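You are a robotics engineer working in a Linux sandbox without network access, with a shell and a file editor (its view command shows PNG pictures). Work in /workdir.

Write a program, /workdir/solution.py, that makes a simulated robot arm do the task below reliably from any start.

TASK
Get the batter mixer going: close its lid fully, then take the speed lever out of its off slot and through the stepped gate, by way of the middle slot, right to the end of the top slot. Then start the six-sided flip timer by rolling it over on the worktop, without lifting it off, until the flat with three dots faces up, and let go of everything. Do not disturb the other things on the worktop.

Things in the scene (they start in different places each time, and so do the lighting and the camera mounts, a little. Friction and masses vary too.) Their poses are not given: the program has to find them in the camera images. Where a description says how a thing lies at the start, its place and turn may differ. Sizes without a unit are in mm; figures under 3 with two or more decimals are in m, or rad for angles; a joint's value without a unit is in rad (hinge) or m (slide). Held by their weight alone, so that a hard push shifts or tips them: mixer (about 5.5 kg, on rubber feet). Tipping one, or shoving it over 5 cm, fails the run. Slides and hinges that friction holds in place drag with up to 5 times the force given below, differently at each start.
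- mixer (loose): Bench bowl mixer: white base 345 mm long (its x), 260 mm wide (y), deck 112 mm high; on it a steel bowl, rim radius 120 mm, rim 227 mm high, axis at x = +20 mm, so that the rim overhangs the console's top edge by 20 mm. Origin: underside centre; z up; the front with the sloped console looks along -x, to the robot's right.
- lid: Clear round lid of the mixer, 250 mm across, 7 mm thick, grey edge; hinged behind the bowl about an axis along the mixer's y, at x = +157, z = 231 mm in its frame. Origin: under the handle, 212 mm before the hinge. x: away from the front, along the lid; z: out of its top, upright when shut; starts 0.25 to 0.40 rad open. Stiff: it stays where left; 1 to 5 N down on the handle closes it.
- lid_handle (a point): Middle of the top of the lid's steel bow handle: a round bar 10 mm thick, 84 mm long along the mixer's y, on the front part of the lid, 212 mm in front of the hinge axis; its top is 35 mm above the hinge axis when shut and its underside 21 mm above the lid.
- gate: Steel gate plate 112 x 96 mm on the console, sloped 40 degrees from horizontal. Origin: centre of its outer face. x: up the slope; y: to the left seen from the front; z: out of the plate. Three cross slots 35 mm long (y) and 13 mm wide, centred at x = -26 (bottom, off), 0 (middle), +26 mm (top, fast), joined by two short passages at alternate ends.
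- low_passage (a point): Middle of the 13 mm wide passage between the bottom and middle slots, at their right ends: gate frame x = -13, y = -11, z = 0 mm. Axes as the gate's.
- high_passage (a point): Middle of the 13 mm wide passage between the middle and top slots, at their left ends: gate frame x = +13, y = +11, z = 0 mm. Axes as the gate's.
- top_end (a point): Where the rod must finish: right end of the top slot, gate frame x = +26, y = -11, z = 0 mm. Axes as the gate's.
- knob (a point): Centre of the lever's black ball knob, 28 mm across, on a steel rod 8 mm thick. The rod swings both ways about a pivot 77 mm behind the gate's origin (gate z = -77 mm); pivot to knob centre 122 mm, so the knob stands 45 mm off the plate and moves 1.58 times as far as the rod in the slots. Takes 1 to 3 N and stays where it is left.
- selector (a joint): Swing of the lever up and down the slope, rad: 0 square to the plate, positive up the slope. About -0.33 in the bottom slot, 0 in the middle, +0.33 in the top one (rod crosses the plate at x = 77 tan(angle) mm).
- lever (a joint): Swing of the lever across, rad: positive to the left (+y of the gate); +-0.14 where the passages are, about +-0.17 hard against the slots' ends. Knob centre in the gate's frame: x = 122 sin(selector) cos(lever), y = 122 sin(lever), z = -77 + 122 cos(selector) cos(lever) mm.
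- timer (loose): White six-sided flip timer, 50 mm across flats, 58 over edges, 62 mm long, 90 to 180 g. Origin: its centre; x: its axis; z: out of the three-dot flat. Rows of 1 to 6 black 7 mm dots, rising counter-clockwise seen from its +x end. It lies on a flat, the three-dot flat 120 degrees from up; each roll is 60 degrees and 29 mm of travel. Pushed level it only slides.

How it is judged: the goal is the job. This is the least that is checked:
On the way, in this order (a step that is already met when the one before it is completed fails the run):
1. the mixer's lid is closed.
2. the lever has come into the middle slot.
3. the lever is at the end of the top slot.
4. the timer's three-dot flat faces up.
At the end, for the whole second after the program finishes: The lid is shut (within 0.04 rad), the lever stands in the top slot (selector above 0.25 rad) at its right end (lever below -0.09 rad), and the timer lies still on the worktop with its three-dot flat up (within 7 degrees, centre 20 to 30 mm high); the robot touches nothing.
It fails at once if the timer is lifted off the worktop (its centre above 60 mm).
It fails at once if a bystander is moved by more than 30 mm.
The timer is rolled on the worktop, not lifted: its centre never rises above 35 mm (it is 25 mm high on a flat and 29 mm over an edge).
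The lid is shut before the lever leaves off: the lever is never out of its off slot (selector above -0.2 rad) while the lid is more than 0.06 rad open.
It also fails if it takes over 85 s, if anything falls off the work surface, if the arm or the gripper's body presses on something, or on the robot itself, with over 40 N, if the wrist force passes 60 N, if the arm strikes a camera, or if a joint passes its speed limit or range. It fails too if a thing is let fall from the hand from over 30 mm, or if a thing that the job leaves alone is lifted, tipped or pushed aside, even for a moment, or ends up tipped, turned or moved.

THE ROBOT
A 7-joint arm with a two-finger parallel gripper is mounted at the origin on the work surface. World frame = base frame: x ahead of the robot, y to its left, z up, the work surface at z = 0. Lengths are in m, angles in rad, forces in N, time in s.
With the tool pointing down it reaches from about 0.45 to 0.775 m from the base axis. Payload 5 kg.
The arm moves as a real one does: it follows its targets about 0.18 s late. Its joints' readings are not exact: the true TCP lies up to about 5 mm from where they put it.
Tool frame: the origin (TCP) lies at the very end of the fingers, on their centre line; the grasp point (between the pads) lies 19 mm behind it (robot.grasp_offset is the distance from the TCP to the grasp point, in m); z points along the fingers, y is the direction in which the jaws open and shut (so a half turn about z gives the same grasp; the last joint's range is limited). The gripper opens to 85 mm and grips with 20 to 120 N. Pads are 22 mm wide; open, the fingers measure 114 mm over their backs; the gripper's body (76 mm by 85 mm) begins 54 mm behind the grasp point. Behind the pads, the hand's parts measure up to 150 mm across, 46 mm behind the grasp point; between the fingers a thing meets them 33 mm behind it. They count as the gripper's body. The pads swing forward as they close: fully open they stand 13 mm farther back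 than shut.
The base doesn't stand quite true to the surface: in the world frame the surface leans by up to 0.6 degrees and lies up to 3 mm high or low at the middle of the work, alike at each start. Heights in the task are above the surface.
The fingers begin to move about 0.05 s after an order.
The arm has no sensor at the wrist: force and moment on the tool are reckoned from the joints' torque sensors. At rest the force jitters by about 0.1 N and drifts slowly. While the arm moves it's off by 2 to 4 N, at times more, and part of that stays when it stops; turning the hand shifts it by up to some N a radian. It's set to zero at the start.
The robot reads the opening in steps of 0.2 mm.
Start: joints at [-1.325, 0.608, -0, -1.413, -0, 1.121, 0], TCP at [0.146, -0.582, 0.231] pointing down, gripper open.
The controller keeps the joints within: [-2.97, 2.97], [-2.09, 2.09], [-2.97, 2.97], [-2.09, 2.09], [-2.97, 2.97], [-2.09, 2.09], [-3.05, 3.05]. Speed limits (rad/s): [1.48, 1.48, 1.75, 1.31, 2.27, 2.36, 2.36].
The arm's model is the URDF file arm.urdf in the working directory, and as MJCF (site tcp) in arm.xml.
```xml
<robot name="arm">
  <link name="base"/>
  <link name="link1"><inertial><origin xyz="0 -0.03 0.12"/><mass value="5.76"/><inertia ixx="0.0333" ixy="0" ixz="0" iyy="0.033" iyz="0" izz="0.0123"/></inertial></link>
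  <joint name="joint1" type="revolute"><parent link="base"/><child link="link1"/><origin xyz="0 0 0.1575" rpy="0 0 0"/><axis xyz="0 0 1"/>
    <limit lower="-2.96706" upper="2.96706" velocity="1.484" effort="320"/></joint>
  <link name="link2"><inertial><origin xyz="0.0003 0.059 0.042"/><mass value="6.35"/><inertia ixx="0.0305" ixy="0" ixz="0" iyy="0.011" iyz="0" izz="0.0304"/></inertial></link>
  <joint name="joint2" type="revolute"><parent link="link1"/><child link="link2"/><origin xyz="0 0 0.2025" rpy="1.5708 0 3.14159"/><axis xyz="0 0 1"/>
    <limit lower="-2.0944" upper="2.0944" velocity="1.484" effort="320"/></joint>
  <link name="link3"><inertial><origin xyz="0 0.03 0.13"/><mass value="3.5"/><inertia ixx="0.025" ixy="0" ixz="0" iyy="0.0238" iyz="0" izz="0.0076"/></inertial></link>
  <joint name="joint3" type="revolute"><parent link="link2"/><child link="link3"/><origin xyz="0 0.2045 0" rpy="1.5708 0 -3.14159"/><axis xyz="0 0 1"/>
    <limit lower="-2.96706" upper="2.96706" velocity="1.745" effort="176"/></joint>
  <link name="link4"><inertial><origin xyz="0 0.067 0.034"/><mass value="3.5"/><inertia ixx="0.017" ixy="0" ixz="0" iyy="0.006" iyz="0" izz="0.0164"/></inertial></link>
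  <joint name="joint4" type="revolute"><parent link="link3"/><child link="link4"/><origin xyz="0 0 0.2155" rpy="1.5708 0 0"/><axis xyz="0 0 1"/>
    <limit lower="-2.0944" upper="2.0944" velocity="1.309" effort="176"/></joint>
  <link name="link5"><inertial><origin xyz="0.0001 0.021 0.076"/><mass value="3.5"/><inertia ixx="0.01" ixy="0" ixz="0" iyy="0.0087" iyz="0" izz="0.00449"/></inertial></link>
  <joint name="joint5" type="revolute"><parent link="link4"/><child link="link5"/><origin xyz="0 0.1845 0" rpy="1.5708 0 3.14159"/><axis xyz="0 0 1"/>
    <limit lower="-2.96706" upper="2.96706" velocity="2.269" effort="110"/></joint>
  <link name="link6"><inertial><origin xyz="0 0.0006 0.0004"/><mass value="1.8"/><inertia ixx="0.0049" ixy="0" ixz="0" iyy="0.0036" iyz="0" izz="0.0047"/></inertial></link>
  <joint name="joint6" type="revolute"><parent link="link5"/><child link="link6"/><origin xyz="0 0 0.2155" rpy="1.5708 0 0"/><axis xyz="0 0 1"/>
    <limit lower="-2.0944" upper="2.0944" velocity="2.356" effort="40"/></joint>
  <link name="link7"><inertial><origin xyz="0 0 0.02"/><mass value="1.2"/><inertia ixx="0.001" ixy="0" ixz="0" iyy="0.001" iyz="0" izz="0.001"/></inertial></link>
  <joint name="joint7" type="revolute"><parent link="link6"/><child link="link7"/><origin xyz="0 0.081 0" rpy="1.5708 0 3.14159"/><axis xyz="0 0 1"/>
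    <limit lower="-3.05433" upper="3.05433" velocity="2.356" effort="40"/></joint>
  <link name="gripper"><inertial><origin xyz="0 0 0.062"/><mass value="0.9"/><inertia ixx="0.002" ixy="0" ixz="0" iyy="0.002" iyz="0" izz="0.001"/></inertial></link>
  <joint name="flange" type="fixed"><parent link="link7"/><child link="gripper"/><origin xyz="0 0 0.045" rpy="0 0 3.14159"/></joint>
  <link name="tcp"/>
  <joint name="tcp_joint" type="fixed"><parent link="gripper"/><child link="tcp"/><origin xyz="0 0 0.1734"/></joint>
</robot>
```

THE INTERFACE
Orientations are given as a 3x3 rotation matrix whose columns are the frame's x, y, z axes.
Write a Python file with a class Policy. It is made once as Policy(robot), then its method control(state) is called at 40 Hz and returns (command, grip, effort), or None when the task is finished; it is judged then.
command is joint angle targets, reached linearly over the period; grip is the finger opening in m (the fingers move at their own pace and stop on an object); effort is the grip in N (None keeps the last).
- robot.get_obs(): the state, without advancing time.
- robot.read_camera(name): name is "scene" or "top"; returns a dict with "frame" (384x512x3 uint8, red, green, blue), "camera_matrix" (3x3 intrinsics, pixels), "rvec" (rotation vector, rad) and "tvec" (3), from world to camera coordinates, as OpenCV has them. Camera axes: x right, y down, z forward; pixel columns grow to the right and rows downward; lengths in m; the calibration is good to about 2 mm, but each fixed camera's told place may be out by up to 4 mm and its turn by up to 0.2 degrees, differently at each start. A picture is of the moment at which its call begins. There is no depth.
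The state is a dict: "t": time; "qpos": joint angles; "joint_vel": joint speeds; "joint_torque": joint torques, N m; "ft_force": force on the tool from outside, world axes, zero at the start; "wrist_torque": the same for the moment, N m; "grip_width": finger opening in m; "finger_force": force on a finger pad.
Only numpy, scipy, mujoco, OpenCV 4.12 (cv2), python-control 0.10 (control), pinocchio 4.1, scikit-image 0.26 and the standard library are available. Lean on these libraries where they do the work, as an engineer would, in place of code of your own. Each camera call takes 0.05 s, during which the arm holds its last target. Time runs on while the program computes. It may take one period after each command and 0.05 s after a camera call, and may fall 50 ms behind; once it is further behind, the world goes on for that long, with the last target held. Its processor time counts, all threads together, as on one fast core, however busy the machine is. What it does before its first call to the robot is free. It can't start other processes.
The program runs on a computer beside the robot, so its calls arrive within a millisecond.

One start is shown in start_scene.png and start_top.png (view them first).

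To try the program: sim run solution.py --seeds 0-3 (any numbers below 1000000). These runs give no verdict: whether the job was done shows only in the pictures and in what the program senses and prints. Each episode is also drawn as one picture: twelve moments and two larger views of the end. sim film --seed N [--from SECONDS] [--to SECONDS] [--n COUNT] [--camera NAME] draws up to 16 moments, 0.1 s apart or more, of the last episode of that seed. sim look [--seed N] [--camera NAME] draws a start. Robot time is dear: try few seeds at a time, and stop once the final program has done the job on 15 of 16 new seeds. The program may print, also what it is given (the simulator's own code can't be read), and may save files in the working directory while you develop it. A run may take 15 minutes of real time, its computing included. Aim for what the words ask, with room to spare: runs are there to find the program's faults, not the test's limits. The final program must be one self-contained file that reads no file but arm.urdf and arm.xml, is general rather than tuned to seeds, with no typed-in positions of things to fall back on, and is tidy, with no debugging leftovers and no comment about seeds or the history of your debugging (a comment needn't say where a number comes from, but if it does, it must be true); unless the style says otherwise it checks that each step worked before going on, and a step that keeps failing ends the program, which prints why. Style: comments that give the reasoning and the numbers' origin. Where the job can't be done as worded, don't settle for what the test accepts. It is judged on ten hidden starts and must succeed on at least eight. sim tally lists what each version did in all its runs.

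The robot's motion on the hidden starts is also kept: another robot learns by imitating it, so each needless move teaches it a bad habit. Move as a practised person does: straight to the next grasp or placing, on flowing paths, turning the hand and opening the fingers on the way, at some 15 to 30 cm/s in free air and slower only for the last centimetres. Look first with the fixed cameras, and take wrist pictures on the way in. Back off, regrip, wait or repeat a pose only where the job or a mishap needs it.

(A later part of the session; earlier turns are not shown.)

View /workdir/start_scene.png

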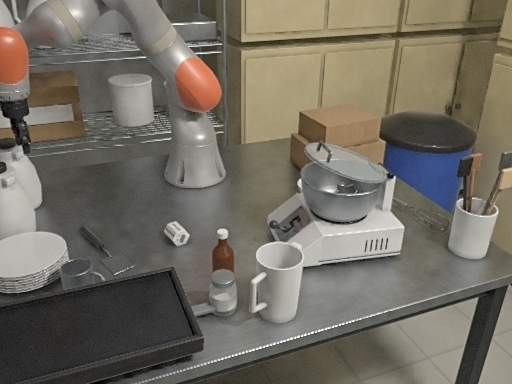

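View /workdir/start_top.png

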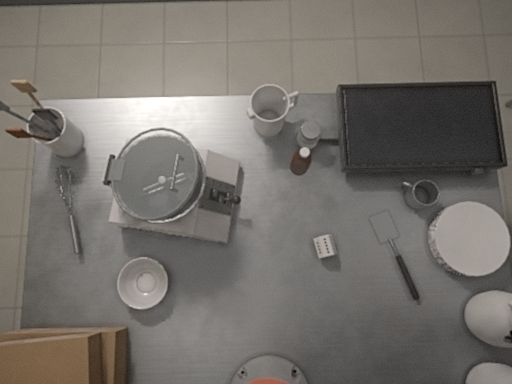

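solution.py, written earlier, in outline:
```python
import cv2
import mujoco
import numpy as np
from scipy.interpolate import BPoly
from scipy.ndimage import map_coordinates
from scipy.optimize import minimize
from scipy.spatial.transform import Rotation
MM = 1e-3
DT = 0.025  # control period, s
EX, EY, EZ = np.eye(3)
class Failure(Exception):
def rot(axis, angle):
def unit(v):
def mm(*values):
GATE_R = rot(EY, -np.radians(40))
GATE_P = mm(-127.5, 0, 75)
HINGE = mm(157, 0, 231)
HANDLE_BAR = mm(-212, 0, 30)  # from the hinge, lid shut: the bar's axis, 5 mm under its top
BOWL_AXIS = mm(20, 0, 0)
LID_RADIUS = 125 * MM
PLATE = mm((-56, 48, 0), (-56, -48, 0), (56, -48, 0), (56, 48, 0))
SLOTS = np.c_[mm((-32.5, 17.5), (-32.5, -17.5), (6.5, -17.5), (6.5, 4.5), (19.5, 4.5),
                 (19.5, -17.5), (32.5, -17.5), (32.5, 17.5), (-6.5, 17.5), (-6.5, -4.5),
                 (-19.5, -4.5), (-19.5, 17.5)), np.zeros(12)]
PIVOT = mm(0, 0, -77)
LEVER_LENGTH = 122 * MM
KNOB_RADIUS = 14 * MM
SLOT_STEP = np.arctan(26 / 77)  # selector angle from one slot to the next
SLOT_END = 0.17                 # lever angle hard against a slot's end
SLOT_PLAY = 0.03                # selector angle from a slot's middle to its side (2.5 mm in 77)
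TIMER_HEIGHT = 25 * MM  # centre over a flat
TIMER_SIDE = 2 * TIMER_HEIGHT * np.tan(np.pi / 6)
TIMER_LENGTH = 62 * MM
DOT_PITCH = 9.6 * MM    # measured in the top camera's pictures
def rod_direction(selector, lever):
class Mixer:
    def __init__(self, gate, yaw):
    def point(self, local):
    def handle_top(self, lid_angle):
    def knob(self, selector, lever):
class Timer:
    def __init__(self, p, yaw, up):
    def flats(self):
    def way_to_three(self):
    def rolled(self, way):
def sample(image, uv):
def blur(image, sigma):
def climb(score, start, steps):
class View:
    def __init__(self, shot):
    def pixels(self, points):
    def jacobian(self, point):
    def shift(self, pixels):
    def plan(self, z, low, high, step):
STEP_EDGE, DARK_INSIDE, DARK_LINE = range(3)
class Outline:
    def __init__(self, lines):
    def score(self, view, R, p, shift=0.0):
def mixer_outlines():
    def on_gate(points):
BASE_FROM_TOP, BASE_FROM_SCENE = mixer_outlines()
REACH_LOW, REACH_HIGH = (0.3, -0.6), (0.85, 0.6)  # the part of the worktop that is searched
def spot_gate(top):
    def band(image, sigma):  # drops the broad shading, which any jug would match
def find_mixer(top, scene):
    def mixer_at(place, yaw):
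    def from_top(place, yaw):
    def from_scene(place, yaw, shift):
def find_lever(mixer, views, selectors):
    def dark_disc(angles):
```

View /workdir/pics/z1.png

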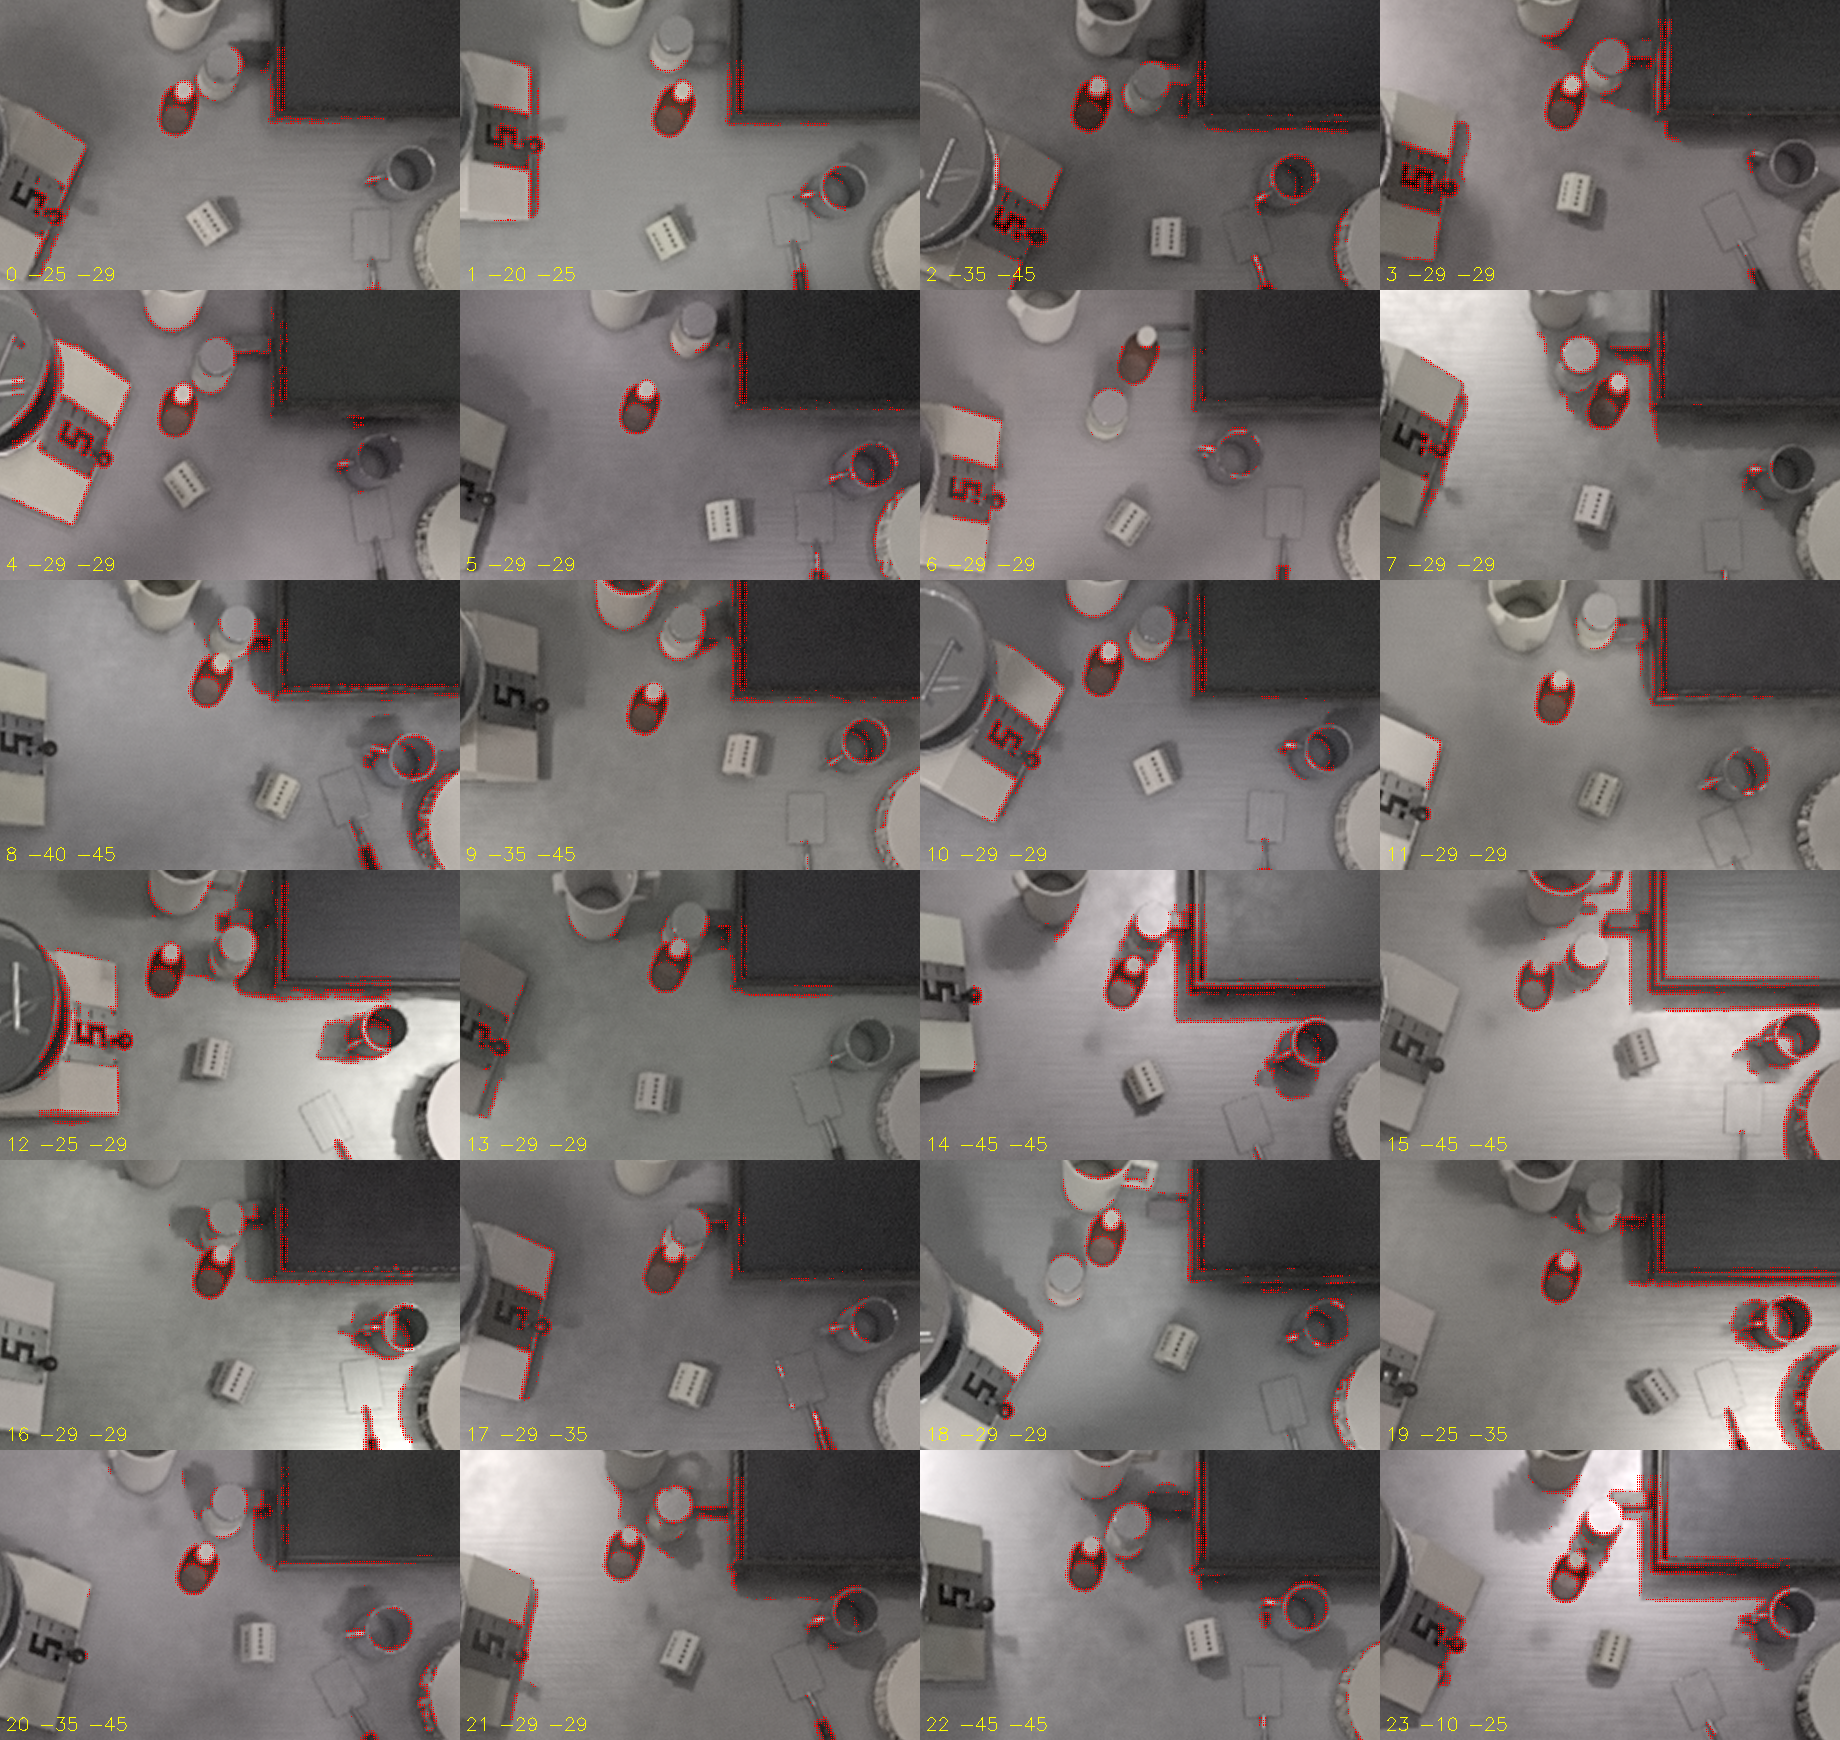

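```bash
cd /workdir/dev; cat > mock.py <<'E'
import sys,os; sys.path.insert(0,'/workdir'); os.chdir('/workdir')
import numpy as np, solution as S
from solution import *
np.set_printoptions(precision=2,suppress=True,linewidth=200)
def hand_pts(w):
    P=[]
    for z,hx,hy in((0,11,w/2+8),(20,11,w/2+12),(45,18,w/2+25),(65,20,w/2+33),(73,40,43),(120,40,43),(170,45,45),(220,55,55),(260,70,70),(300,80,80)):
        for sx in(-1,0,1):
            for sy in(-1,0,1):
                k=.75 if z>150 and sx and sy else 1
                P.append((sx*hx*k,sy*hy*k,-z))
    return np.array(P)*MM
def ep(seed,verbose=False):
    r=np.random.default_rng(seed)
    yaw=np.radians(r.uniform(58,99)); c=np.array([r.uniform(.52,.68),r.uniform(.18,.35),0])
    m=Mixer(c+rot(EZ,yaw)@GATE_P,yaw); t=Timer([r.uniform(.465,.585),r.uniform(-.275,-.095),.025],np.radians(r.uniform(-37,37)),5)
    lv=np.array([-SLOT_STEP,r.uniform(0,.135)])
    cl=np.array([[5,5]]) if seed%3 else (t.p-t.R[:,1]*.11)[None,:2]
    S.find_mixer=lambda *a:m; S.find_lever=lambda *a:lv; S.find_timer=lambda *a,**k:t; S.find_clutter=lambda *a:cl
    q=np.array([-1.325,.608,0,-1.413,0,1.121,0.]); st=dict(qpos=q.copy(),grip_width=.085,ft_force=np.zeros(3),finger_force=0.,t=0)
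    class Rb:
        def get_obs(s): return st
    P=Policy(Rb()); P.look=lambda:(0,0); P.read_timer=lambda e:e
    K=Kinematics(); buf=[q.copy()]*4; w=.085; out=dict(spd=0,lim=9,clr=9,slow=0,q6=9); 
    def phase():
        g=P.script;n=[]
        while g is not None and hasattr(g,'gi_code'): n.append(g.gi_code.co_name); g=g.gi_yieldfrom
        return n
    last=None
    while True:
        c=P.control(st)
        if c is None: break
        ph=phase(); buf.append(c[0]); buf.pop(0); q0=q.copy(); q=q+((buf[0]+buf[1])/2-q)*(1-np.exp(-.25))
        p,R=K.forward(q); F=np.zeros(3); size=0
        if 'close_lid' in ph or ph[-2:]==['shift_lever','travel'] and w<.001:
            h=m.handle_top(0)
            if np.linalg.norm((p-h)[:2])<.012: F[2]=max(0,h[2]-p[2])*15000
        if 'run_gate' in ph or ph[-2:]==['shift_lever','grasp']:
            size=.0265;k=(p-KNOB_DEPTH*R[:,2]-m.gate)@m.gate_R
            F=m.gate_R[:,1]*(max(0,-.0207-k[1])-max(0,k[1]-.0207))*7000
        if 'turn_timer' in ph and ph[-1] in('grasp','roll'): size=.061; F[2]=8*(ph[-1]=='roll')
        w=max(size,w+np.clip(c[1]-w,-.0035,.0035))
        st=dict(qpos=q,grip_width=w,ft_force=F,finger_force=c[2]*(w==size and size>0),t=st['t']+DT)
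        s=np.max(abs(q-q0)/DT/JOINT_SPEED)
        if s>out['spd']: out['spd']=s; out['sw']=(ph[-2:],int(np.argmax(abs(q-q0)/JOINT_SPEED)))
        l=np.min(JOINT_RANGE-abs(q))
        if l<out['lim']: out['lim']=l; out['lw']=(ph[-2:],int(np.argmin(JOINT_RANGE-abs(q))))
        out['slow']+=P.q is not P.q_goal; out['q3']=max(out.get('q3',0),abs(q[2]))
        if 'close_lid' not in ph:
            H=(hand_pts(w*1e3)@R.T+p-m.p)@m.R
            dr=np.hypot(H[:,0]-.02,H[:,1])-np.interp(H[:,2],[.112,.17,.22],[.09,.112,.125]); dz=H[:,2]-.238
            d=np.min(np.where((dr>0)&(dz>0),np.hypot(dr,dz),np.maximum(dr,dz)))
            if d<out['clr']: out['clr']=d; out['cw']=ph[-2:]
        if verbose and ph!=last: print('%.2f'%st['t'],ph,q); last=ph
    out['t']=st['t']; out['g']=m.gate[:2];out['tm']=np.r_[t.p[:2],np.degrees([t.yaw,m.yaw])]
    return out
if __name__=='__main__':
    ep(1,True)
    import io,contextlib,multiprocessing as mp
    def f(s):
        b=io.StringIO()
        with contextlib.redirect_stdout(b): o=ep(s)
        o['msg']=b.getvalue(); o['s']=s; return o
    O=mp.get_context('fork').Pool(4).map(f,range(200))
    for o in O:
        if not o['msg'].startswith('Done'): print(o['s'],o['g'],o['tm'],o['msg'].strip())
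    for k,w,sg in(('spd','sw',-1),('lim','lw',1),('clr','cw',1),('slow','sw',-1),('t','sw',-1),('q3','sw',-1)):
        print(k,np.percentile([o[k] for o in O],[0,10,50,90,100]))
        for o in sorted(O,key=lambda o:sg*o[k])[:4]: print('   ',o['s'],round(o[k],3),o.get(w),o['g'],o['tm'])
E
time OMP_NUM_THREADS=1 python mock.py
```

```text
0.03 ['run', 'close_lid', 'travel'] [-1.32  0.61  0.   -1.41  0.    1.12  0.  ]
3.72 ['run', 'close_lid'] [ 0.15  0.78  0.28 -0.81 -0.2   1.57  2.12]
5.58 ['run', 'shift_lever', 'travel'] [ 0.08  0.78  0.28 -1.06 -0.2   1.33  2.09]
7.33 ['run', 'shift_lever', 'grasp', 'wait'] [-0.21  0.85  0.28 -1.52 -0.09  0.69  1.88]
7.45 ['run', 'shift_lever', 'grasp'] [-0.21  0.85  0.28 -1.52 -0.09  0.69  1.88]
7.65 ['run', 'shift_lever', 'run_gate', 'slide'] [-0.21  0.85  0.28 -1.52 -0.09  0.69  1.88]
12.90 ['run', 'shift_lever', 'run_gate'] [-0.36  1.08  0.54 -1.11  0.08  1.15  1.65]
13.03 ['run', 'shift_lever', 'release'] [-0.36  1.08  0.54 -1.11  0.08  1.15  1.65]
13.18 ['run', 'turn_timer', 'travel'] [-0.36  1.08  0.54 -1.11  0.08  1.15  1.65]
15.63 ['run', 'turn_timer', 'grasp', 'wait'] [-0.11  0.99 -0.03 -1.49 -0.73  0.79  2.1 ]
15.75 ['run', 'turn_timer', 'grasp'] [-0.11  1.   -0.03 -1.49 -0.73  0.79  2.1 ]
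15.88 ['run', 'turn_timer', 'roll'] [-0.11  1.   -0.03 -1.49 -0.73  0.79  2.1 ]
17.75 ['run', 'turn_timer', 'release'] [-0.93  1.24  0.63 -1.14 -0.16  1.12  1.15]
17.85 ['run', 'turn_timer', 'swing_back'] [-0.93  1.24  0.63 -1.14 -0.16  1.12  1.15]
19.22 ['run', 'turn_timer', 'grasp', 'wait'] [-0.15  1.   -0.04 -1.48 -0.73  0.77  2.06]
19.35 ['run', 'turn_timer', 'grasp'] [-0.15  1.   -0.04 -1.48 -0.74  0.77  2.07]
19.47 ['run', 'turn_timer', 'roll'] [-0.15  1.   -0.04 -1.48 -0.73  0.77  2.07]
21.35 ['run', 'turn_timer', 'release'] [-0.94  1.26  0.62 -1.08 -0.16  1.17  1.12]
21.45 ['run', 'turn_timer', 'withdraw', 'release'] [-0.94  1.26  0.62 -1.08 -0.16  1.17  1.12]
21.47 ['run', 'turn_timer', 'withdraw', 'travel'] [-0.94  1.26  0.62 -1.08 -0.16  1.17  1.12]
22.40 ['run', 'turn_timer', 'withdraw', 'wait'] [-0.97  1.13  0.65 -1.07 -0.13  1.31  1.14]
Done: lid shut, lever at the end of the top slot, three dots up.
spd [0.62 0.69 0.78 0.8  0.8 ]
    113 0.802 (['turn_timer', 'roll'], 3) [0.48 0.09] [ 0.54 -0.19 36.92 60.89]
    10 0.802 (['turn_timer', 'swing_back'], 0) [0.57 0.19] [  0.48  -0.18 -26.94  97.2 ]
    22 0.801 (['turn_timer', 'roll'], 3) [0.51 0.07] [ 0.54 -0.19 36.09 73.02]
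    167 0.801 (['turn_timer', 'roll'], 0) [0.57 0.16] [ 0.48 -0.13 -9.08 62.74]
lim [0.01 0.07 0.17 0.36 0.44]
    42 0.01 (['withdraw', 'wait'], 6) [0.59 0.2 ] [ 0.55 -0.26 35.2  89.73]
    131 0.01 (['withdraw', 'wait'], 6) [0.6  0.14] [ 0.48 -0.26 35.93 84.51]
    13 0.01 (['turn_timer', 'swing_back'], 6) [0.66 0.19] [ 0.5  -0.26 33.04 93.46]
    156 0.017 (['turn_timer', 'travel'], 3) [0.46 0.08] [ 0.47 -0.23 18.91 63.69]
clr [0.02 0.02 0.02 0.02 0.02]
    156 0.016 ['run_gate', 'slide'] [0.46 0.08] [ 0.47 -0.23 18.91 63.69]
    25 0.016 ['run_gate', 'slide'] [0.47 0.1 ] [  0.51  -0.27 -22.71  64.59]
    142 0.016 ['run_gate', 'slide'] [0.47 0.18] [ 0.58 -0.14 30.21 58.91]
    195 0.016 ['run_gate', 'slide'] [0.47 0.2 ] [  0.5   -0.17 -24.34  59.41]
slow [ 0.  0.  5. 46. 81.]
    170 81 (['turn_timer', 'roll'], 3) [0.67 0.2 ] [ 0.58 -0.24 35.03 90.28]
    153 63 (['turn_timer', 'swing_back'], 0) [0.62 0.07] [ 0.57 -0.21 33.29 96.34]
    179 58 (['turn_timer', 'swing_back'], 0) [0.68 0.22] [  0.48  -0.14 -26.5   95.64]
    42 57 (['turn_timer', 'swing_back'], 6) [0.59 0.2 ] [ 0.55 -0.26 35.2  89.73]
t [21.97 22.45 23.   24.05 25.  ]
    170 25.0 (['turn_timer', 'roll'], 3) [0.67 0.2 ] [ 0.58 -0.24 35.03 90.28]
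    42 24.875 (['turn_timer', 'swing_back'], 6) [0.59 0.2 ] [ 0.55 -0.26 35.2  89.73]
    156 24.575 (['turn_timer', 'roll'], 0) [0.46 0.08] [ 0.47 -0.23 18.91 63.69]
    164 24.575 (['turn_timer', 'swing_back'], 6) [0.52 0.13] [ 0.48 -0.24 34.41 60.99]
q3 [0.6  0.67 0.75 0.84 0.94]
    184 0.937 (['shift_lever', 'travel'], 3) [0.55 0.22] [  0.55  -0.13 -19.44  58.73]
    167 0.907 (['turn_timer', 'roll'], 0) [0.57 0.16] [ 0.48 -0.13 -9.08 62.74]
    38 0.896 (['turn_timer', 'swing_back'], 0) [0.53 0.18] [  0.54  -0.11 -34.08  77.92]
    139 0.887 (['turn_timer', 'swing_back'], 0) [0.58 0.08] [  0.47  -0.1  -30.54  75.09]

real	0m54.850s
user	3m22.429s
sys	0m0.276s
```

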